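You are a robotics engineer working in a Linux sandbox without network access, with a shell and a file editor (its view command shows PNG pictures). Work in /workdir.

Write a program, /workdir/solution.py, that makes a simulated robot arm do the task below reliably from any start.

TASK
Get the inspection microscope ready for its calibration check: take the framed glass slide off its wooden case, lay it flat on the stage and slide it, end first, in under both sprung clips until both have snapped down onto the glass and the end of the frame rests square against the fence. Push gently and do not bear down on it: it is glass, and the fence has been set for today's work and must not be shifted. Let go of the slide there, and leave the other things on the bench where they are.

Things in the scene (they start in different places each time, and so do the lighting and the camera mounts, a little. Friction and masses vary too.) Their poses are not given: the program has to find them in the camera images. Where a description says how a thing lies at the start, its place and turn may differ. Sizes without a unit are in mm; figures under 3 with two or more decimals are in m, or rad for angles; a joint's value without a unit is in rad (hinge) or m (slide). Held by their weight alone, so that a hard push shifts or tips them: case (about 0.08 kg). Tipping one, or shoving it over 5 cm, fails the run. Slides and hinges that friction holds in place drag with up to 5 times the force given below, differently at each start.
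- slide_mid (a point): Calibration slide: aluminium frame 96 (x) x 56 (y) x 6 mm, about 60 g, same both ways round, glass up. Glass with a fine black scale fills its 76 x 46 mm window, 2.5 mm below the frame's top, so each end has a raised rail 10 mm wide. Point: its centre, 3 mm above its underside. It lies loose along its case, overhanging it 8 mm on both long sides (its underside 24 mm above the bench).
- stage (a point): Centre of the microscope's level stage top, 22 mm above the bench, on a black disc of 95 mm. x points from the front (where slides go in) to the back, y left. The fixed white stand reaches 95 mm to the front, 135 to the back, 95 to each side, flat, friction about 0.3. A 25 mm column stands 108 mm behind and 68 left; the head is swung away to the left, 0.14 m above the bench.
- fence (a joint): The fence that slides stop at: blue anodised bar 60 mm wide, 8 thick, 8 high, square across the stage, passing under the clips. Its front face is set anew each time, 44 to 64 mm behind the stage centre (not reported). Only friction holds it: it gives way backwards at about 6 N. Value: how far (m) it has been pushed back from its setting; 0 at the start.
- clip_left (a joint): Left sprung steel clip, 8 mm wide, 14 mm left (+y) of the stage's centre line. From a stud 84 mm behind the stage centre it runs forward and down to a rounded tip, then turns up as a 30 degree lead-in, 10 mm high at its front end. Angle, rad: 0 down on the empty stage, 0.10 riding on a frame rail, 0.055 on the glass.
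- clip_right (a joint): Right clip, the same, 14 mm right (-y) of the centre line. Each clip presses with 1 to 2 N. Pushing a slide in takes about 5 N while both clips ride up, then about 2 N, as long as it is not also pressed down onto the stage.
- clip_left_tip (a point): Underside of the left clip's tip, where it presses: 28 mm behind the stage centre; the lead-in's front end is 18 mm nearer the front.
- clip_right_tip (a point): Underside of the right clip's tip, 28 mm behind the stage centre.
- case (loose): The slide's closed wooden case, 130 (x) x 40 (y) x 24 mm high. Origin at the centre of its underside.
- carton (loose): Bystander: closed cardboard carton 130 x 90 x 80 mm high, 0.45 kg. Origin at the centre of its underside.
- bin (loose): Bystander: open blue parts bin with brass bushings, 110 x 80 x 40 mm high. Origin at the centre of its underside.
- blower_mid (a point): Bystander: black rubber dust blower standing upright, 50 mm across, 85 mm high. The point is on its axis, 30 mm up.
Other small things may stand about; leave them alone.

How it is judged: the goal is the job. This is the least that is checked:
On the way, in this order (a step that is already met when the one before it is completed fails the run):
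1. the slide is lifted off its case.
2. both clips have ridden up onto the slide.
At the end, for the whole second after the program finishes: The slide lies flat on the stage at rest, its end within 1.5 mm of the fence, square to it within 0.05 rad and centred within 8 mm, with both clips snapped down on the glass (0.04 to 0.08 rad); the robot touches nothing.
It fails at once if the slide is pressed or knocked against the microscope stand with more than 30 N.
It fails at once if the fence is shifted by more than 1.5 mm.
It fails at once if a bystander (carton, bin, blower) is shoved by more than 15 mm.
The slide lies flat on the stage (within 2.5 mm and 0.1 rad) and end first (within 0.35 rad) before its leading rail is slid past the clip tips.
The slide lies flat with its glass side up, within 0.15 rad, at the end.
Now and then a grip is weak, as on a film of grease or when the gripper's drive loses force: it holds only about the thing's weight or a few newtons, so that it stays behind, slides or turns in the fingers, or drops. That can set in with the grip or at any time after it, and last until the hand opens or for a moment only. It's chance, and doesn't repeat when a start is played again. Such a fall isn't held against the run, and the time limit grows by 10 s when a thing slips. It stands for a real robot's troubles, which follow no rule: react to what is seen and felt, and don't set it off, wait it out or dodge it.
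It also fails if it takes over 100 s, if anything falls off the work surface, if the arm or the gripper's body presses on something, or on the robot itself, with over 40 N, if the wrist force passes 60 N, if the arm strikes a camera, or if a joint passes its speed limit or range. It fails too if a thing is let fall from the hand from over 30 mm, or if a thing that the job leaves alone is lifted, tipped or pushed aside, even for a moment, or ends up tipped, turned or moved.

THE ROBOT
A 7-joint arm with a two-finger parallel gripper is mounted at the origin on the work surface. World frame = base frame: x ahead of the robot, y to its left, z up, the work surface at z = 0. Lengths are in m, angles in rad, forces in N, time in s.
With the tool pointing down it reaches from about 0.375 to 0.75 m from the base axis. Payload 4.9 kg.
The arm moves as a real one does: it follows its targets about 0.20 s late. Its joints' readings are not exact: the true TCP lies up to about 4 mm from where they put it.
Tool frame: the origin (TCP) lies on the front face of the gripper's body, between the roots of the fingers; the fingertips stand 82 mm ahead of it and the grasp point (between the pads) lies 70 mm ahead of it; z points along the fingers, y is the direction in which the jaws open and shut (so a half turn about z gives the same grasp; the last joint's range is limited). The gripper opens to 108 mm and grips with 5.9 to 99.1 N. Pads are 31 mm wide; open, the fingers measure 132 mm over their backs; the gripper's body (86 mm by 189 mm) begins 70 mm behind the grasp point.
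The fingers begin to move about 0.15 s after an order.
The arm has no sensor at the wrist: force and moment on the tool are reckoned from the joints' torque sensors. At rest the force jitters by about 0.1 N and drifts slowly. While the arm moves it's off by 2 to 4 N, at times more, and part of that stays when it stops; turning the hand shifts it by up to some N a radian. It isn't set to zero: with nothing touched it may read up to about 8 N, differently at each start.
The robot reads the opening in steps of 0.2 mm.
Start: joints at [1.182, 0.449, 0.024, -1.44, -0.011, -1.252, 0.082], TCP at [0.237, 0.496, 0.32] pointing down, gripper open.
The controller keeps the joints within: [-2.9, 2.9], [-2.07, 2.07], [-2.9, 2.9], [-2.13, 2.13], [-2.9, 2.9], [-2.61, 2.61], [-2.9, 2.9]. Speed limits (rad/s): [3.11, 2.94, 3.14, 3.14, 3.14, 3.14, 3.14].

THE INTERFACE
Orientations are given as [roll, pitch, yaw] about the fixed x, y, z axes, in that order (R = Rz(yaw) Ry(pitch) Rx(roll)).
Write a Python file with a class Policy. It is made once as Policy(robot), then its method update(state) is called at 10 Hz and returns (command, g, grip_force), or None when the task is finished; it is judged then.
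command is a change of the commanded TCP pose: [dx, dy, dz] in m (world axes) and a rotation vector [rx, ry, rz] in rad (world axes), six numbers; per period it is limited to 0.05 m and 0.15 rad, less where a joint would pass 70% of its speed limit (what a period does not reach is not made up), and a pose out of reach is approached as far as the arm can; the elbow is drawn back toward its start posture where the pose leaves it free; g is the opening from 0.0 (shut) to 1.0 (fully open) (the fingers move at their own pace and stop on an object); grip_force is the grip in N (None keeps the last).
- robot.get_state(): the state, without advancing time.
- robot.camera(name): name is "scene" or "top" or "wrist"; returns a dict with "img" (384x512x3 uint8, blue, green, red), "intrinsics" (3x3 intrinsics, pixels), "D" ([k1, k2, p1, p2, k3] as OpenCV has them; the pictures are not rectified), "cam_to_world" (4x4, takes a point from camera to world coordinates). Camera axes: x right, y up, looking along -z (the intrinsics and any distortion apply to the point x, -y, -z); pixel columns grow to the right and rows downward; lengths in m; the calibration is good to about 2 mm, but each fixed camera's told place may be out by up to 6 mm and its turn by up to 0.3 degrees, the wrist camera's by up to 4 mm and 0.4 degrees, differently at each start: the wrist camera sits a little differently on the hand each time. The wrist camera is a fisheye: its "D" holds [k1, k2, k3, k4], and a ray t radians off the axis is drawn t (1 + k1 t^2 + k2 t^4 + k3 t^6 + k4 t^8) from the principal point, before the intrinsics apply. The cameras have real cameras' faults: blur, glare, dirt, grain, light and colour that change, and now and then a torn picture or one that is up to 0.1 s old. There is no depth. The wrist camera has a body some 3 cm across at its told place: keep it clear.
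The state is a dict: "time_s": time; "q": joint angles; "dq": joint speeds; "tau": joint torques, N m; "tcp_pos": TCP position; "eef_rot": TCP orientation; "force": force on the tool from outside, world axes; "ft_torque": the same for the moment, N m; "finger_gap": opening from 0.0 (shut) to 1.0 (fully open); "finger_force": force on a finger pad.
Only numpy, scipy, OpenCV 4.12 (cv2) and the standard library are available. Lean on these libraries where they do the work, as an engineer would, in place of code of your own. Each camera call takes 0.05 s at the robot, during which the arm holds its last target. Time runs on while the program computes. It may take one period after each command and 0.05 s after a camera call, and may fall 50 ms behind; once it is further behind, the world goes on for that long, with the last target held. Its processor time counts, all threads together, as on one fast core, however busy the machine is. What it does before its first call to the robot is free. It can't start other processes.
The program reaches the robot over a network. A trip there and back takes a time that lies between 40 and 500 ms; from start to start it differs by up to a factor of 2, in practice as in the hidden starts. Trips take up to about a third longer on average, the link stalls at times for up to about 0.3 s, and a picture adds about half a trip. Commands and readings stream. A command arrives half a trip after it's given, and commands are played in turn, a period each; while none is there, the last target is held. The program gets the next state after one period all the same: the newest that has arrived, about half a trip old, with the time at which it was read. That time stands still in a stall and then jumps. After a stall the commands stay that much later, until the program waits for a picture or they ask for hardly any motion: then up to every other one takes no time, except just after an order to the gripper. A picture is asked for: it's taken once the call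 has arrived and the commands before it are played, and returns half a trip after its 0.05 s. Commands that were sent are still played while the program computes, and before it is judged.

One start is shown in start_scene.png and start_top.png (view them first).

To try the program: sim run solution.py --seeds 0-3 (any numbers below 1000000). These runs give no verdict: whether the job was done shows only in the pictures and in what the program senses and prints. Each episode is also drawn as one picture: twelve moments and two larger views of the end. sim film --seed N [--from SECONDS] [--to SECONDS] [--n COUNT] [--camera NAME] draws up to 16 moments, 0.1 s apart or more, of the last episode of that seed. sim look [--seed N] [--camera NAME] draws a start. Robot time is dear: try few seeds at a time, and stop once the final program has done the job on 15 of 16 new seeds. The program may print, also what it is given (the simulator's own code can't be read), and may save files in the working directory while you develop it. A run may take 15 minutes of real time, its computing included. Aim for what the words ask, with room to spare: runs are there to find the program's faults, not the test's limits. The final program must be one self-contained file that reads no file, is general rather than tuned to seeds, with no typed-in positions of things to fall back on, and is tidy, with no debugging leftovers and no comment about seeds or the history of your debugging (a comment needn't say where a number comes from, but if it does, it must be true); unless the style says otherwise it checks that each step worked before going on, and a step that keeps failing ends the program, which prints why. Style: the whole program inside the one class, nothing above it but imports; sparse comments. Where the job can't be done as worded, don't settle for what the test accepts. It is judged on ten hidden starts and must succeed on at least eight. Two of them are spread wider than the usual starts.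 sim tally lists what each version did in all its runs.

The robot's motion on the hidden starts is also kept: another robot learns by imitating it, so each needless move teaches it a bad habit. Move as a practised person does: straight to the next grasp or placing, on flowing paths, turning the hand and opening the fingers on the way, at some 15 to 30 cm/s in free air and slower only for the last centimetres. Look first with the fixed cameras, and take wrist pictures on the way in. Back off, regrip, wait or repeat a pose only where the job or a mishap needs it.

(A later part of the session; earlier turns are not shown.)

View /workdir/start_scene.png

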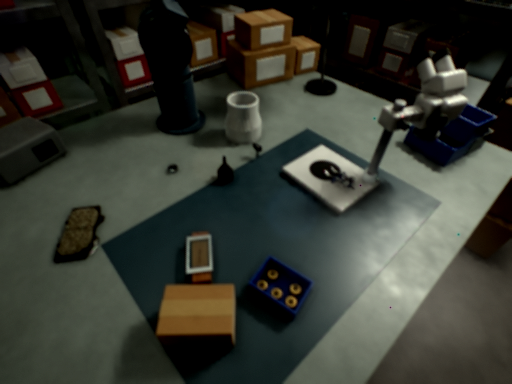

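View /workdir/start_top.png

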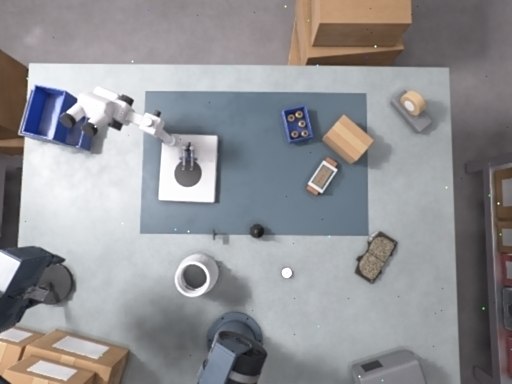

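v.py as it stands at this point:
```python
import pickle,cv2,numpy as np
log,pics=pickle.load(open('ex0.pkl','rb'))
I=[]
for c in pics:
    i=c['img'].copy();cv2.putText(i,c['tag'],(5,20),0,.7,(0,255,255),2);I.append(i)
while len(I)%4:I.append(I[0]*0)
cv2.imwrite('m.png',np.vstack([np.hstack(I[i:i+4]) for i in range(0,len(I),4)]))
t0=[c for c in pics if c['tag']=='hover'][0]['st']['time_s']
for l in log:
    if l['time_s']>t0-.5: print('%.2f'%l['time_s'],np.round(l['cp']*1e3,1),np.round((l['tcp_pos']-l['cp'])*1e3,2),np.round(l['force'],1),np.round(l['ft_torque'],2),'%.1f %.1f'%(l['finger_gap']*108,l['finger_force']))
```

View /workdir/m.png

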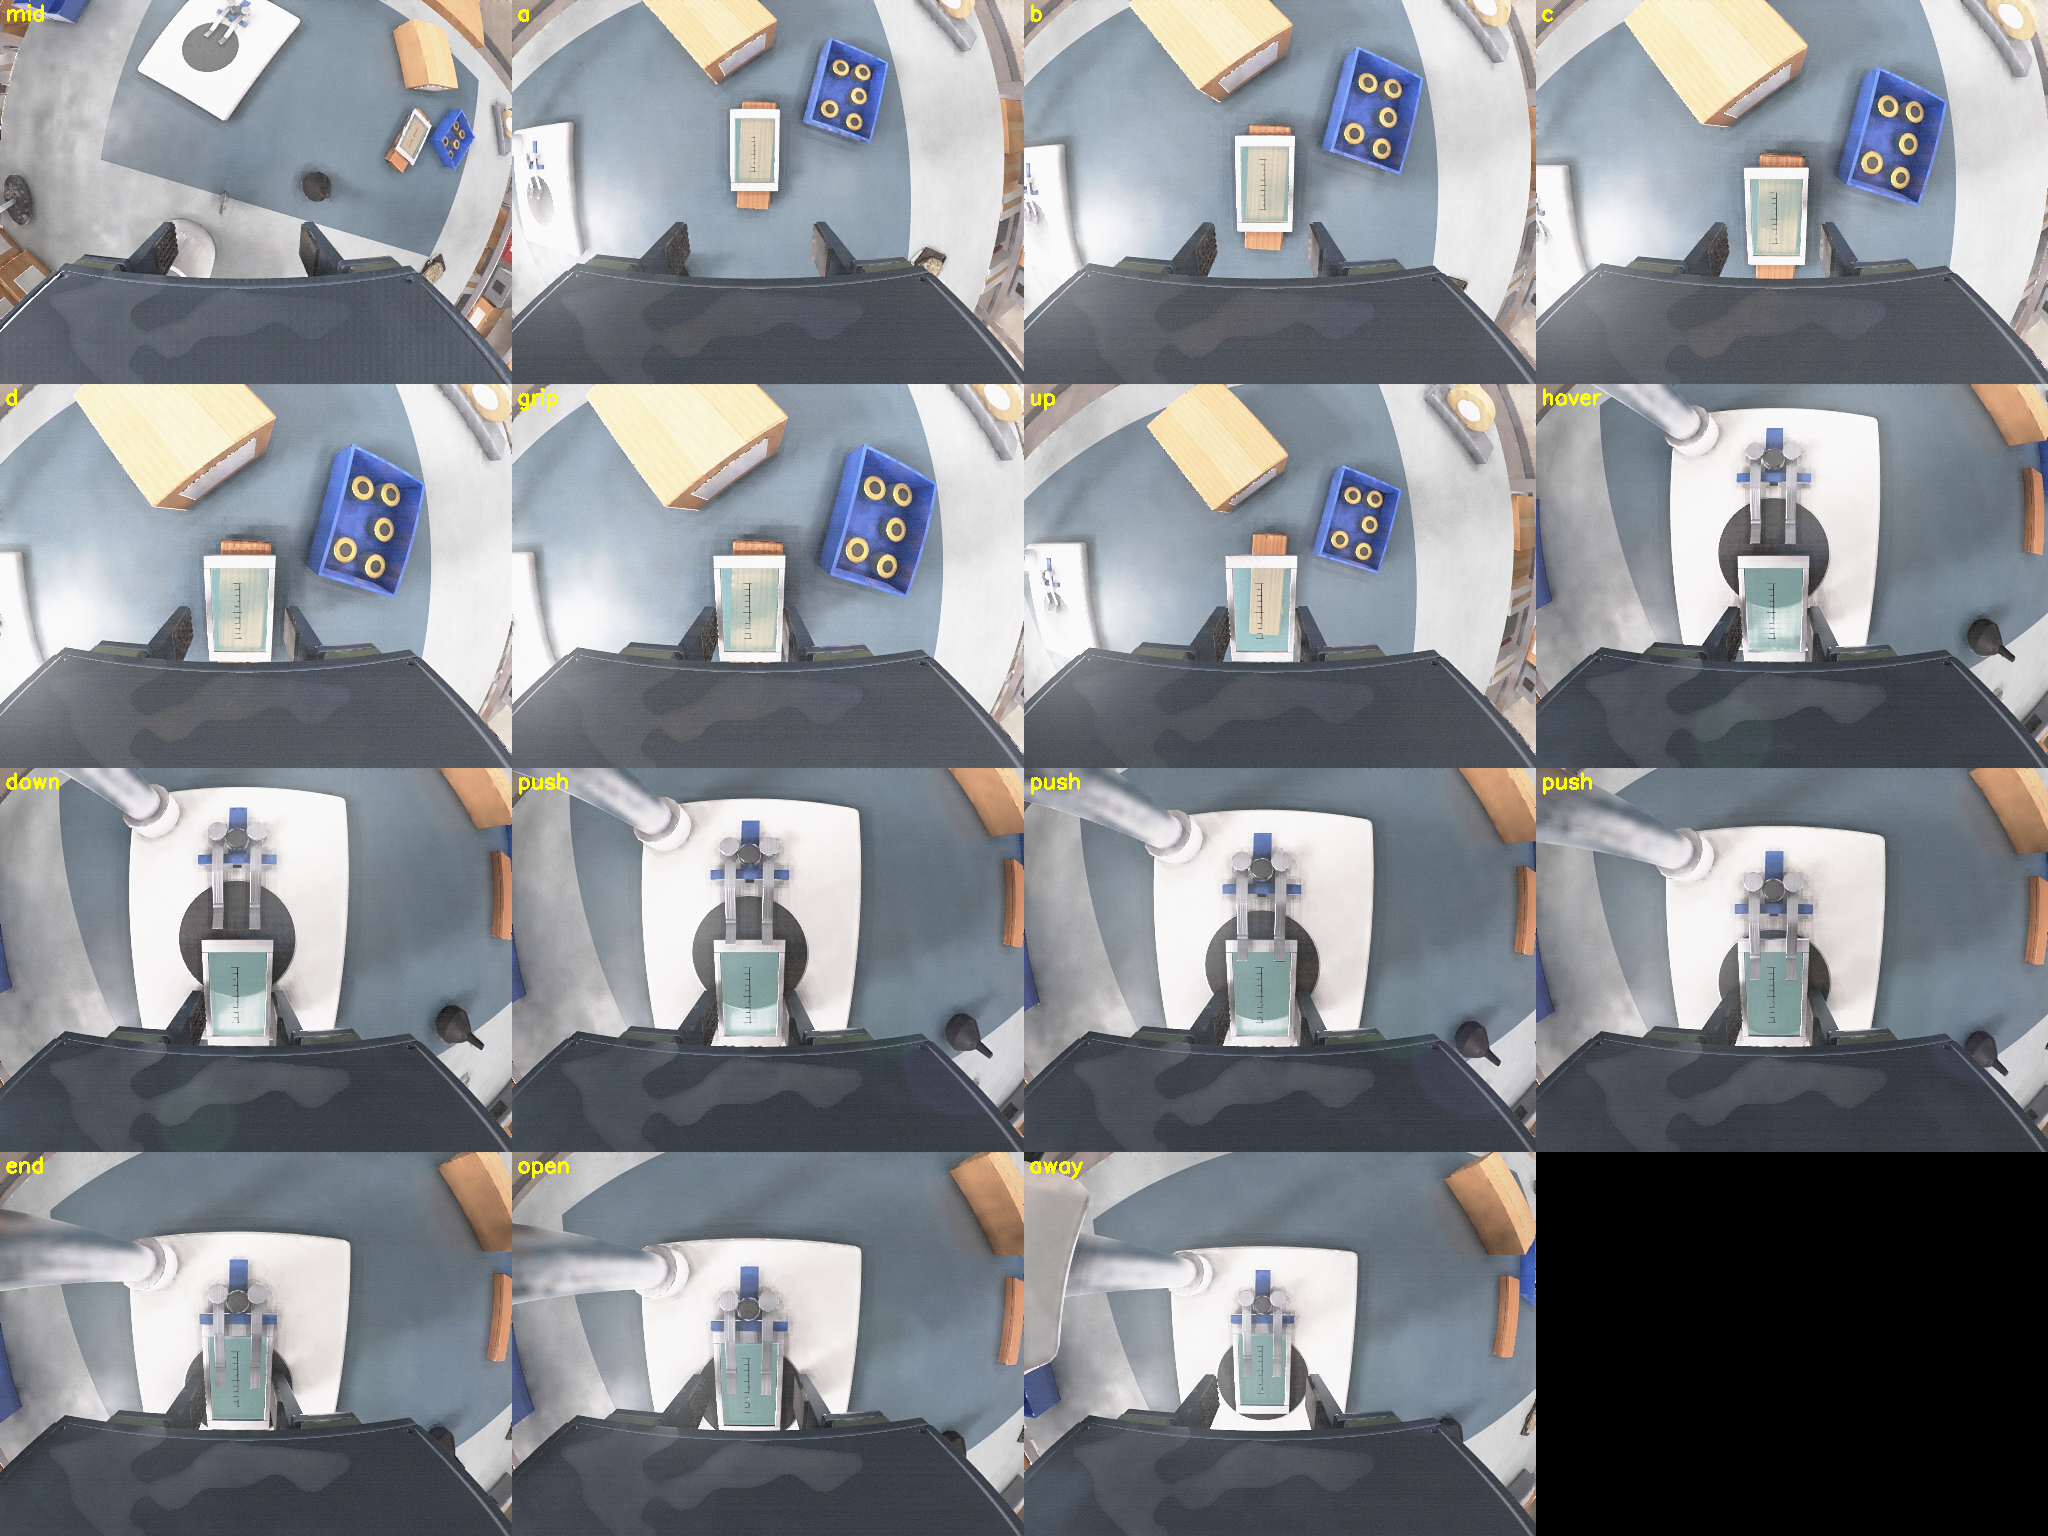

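```bash
cd /workdir; cat > v.py <<'E'
import pickle,cv2,numpy as np
from scipy.spatial.transform import Rotation as R
log,pics=pickle.load(open('ex0.pkl','rb'))
for c in pics:
    st=c['st'];T=np.eye(4);T[:3,:3]=R.from_euler('xyz',st['eef_rot']).as_matrix();T[:3,3]=st['tcp_pos']
    H=np.linalg.inv(T)@c['cam_to_world'];print(c['tag'],np.round(H[:3,3]*1e3,2),np.round(R.from_matrix(H[:3,:3]).as_euler('xyz'),4),st['time_s'])
I=[cv2.resize(pics[i]['img'][40:300,150:330],None,fx=3.5,fy=3.5,interpolation=cv2.INTER_CUBIC) for i in (2,5,7,11,12,13)]
cv2.imwrite('m.png',np.vstack([np.hstack(I[:3]),np.hstack(I[3:])]))
for l in log:
    if 13<l['time_s']<17: print('%.2f'%l['time_s'],np.round(l['cp']*1e3,1),np.round((l['tcp_pos']-l['cp'])*1e3,2),np.round(l['force'],1),'%.1f %.1f'%(l['finger_gap']*108,l['finger_force']))
E
python3 v.py
```

View /workdir/m.png

View /workdir/pics/film_14_0.png

```text
mid [  83.91   10.06 -108.76] [2.8683e+00 4.0000e-04 1.5691e+00] 6.0917
a [  83.59   10.03 -108.57] [2.8675e+00 4.0000e-04 1.5690e+00] 8.8333
b [  83.82   10.44 -109.  ] [2.8688e+00 6.0000e-04 1.5696e+00] 10.575
c [  83.5    10.41 -109.13] [2.8688e+00 5.0000e-04 1.5696e+00] 12.3167
d [  83.67   10.4  -109.18] [2.8688e+00 5.0000e-04 1.5696e+00] 14.0583
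grip [  83.64   10.39 -108.83] [2.8684e+00 4.0000e-04 1.5695e+00] 15.4
up [  83.59   10.39 -108.44] [2.8680e+00 3.0000e-04 1.5696e+00] 17.1333
hover [  83.67   10.37 -109.1 ] [2.8686e+00 2.0000e-04 1.5695e+00] 20.5833
down [  83.64   10.39 -108.83] [2.8684e+00 4.0000e-04 1.5695e+00] 25.725
push [  83.54   10.4  -108.83] [2.8684e+00 3.0000e-04 1.5696e+00] 28.7833
push [  83.62   10.39 -108.84] [2.8684e+00 3.0000e-04 1.5696e+00] 30.8917
push [  83.62   10.4  -108.84] [2.8684e+00 3.0000e-04 1.5696e+00] 32.9333
end [  83.62   10.39 -108.84] [2.8684e+00 3.0000e-04 1.5696e+00] 38.775
open [  83.63   10.32 -108.84] [2.8685e+00 2.0000e-04 1.5694e+00] 40.0167
away [  83.63   10.41 -108.62] [2.8683e+00 5.0000e-04 1.5696e+00] 41.5583
13.02 [ 568.2 -223.6  109.6] [ 0.28 -0.08 15.65] [ 8.5 -5.2 -3.1] 79.8 0.0
13.12 [ 568.2 -223.6  108.1] [ 0.12 -0.03 13.73] [ 7.3 -3.8 -2.3] 79.8 0.0
13.22 [ 568.2 -223.6  107.5] [ 0.04 -0.   10.69] [ 7.3 -4.8 -3.1] 79.8 0.0
13.32 [ 568.2 -223.6  107.5] [0.   0.01 7.34] [ 5.2 -5.9 -2.7] 79.8 0.0
13.42 [ 568.2 -223.6  107.5] [-0.01  0.02  4.45] [ 4.2 -3.6 -2.7] 79.8 0.0
13.52 [ 568.2 -223.6  107.5] [-0.02  0.03  2.24] [ 4.4 -3.2 -2.4] 79.8 0.0
13.61 [ 568.2 -223.6  107.5] [-0.02  0.03  1.  ] [ 5.7 -4.1 -2.6] 79.8 0.0
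13.72 [ 568.2 -223.6  107.5] [0.03 0.01 0.39] [ 6.  -4.9 -3.4] 79.8 0.0
14.16 [ 568.2 -223.6  107.5] [-0.11  0.05 -0.48] [ 5.7 -3.8 -2.8] 79.8 0.0
14.26 [ 568.2 -223.6  107.5] [-0.11  0.03 -0.44] [ 5.5 -3.8 -2.7] 79.8 0.0
14.36 [ 568.2 -223.6  107.5] [-0.04  0.02 -0.26] [ 5.6 -4.  -2.9] 79.8 0.0
14.46 [ 568.2 -223.6  107.5] [ 0.    0.02 -0.11] [ 5.7 -4.5 -2.9] 76.3 0.0
14.56 [ 568.2 -223.6  107.5] [ 0.03  0.04 -0.04] [ 5.5 -4.6 -2.8] 64.4 0.0
14.66 [ 568.2 -223.6  107.5] [ 0.04  0.01 -0.  ] [ 5.7 -4.7 -3.4] 55.6 30.0
14.76 [ 568.2 -223.6  107.5] [ 0.03  0.02 -0.01] [ 5.9 -4.6 -3.4] 55.6 30.0
14.86 [ 568.2 -223.6  107.5] [ 0.03  0.02 -0.  ] [ 5.8 -4.6 -3.4] 55.6 30.0
14.95 [ 568.2 -223.6  107.5] [ 0.03  0.02 -0.  ] [ 5.9 -4.6 -3.6] 55.6 30.0
15.06 [ 568.2 -223.6  109.8] [ 0.03  0.02 -2.26] [ 5.9 -4.5 -3.7] 55.6 30.0
15.50 [ 568.2 -223.6  116.3] [ 0.02  0.01 -8.81] [ 5.6 -4.8 -3.8] 55.6 30.0
15.60 [ 568.2 -223.6  126.6] [  0.02  -0.   -19.05] [ 5.6 -5.1 -3.7] 55.6 30.0
15.70 [ 568.2 -223.6  139.5] [ 4.000e-02 -1.000e-02 -3.189e+01] [ 5.8 -4.6 -3.7] 55.6 30.0
15.80 [ 568.2 -223.6  153.8] [-3.000e-02  4.000e-02 -4.532e+01] [ 6.  -4.2 -5.2] 55.6 30.0
15.90 [ 568.2 -223.6  168. ] [ -0.68   0.28 -56.2 ] [ 5.3 -3.2 -5.3] 55.6 30.0
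16.00 [ 568.2 -223.6  180.9] [ -0.4    0.17 -61.61] [ 6.2 -3.8 -4.6] 55.6 30.0
16.10 [ 568.2 -223.6  191.2] [-6.000e-02  4.000e-02 -6.107e+01] [ 6.3 -3.8 -5.1] 55.6 30.0
16.20 [ 568.2 -223.6  197.7] [ 1.800e-01 -5.000e-02 -5.472e+01] [ 6.9 -5.1 -4.3] 55.6 30.0
16.30 [ 568.2 -223.6  200. ] [  0.35  -0.1  -43.17] [ 6.2 -5.  -5. ] 55.6 30.0
16.40 [ 568.2 -223.6  200. ] [  0.43  -0.12 -29.76] [ 6.2 -4.9 -5.5] 55.6 30.0
16.50 [ 568.2 -223.6  200. ] [  0.43  -0.12 -18.03] [ 8.2 -3.5 -5. ] 55.6 30.0
16.59 [ 568.2 -223.6  200. ] [ 0.38 -0.11 -9.7 ] [ 6.5 -3.7 -4.2] 55.6 30.0
16.70 [ 568.2 -223.6  200. ] [ 0.28 -0.08 -3.72] [ 5.2 -3.3 -4.6] 55.6 30.0
16.80 [ 567.9 -219.1  200. ] [ 0.42 -4.52 -1.54] [ 6.6 -4.  -6.2] 55.6 30.0
```

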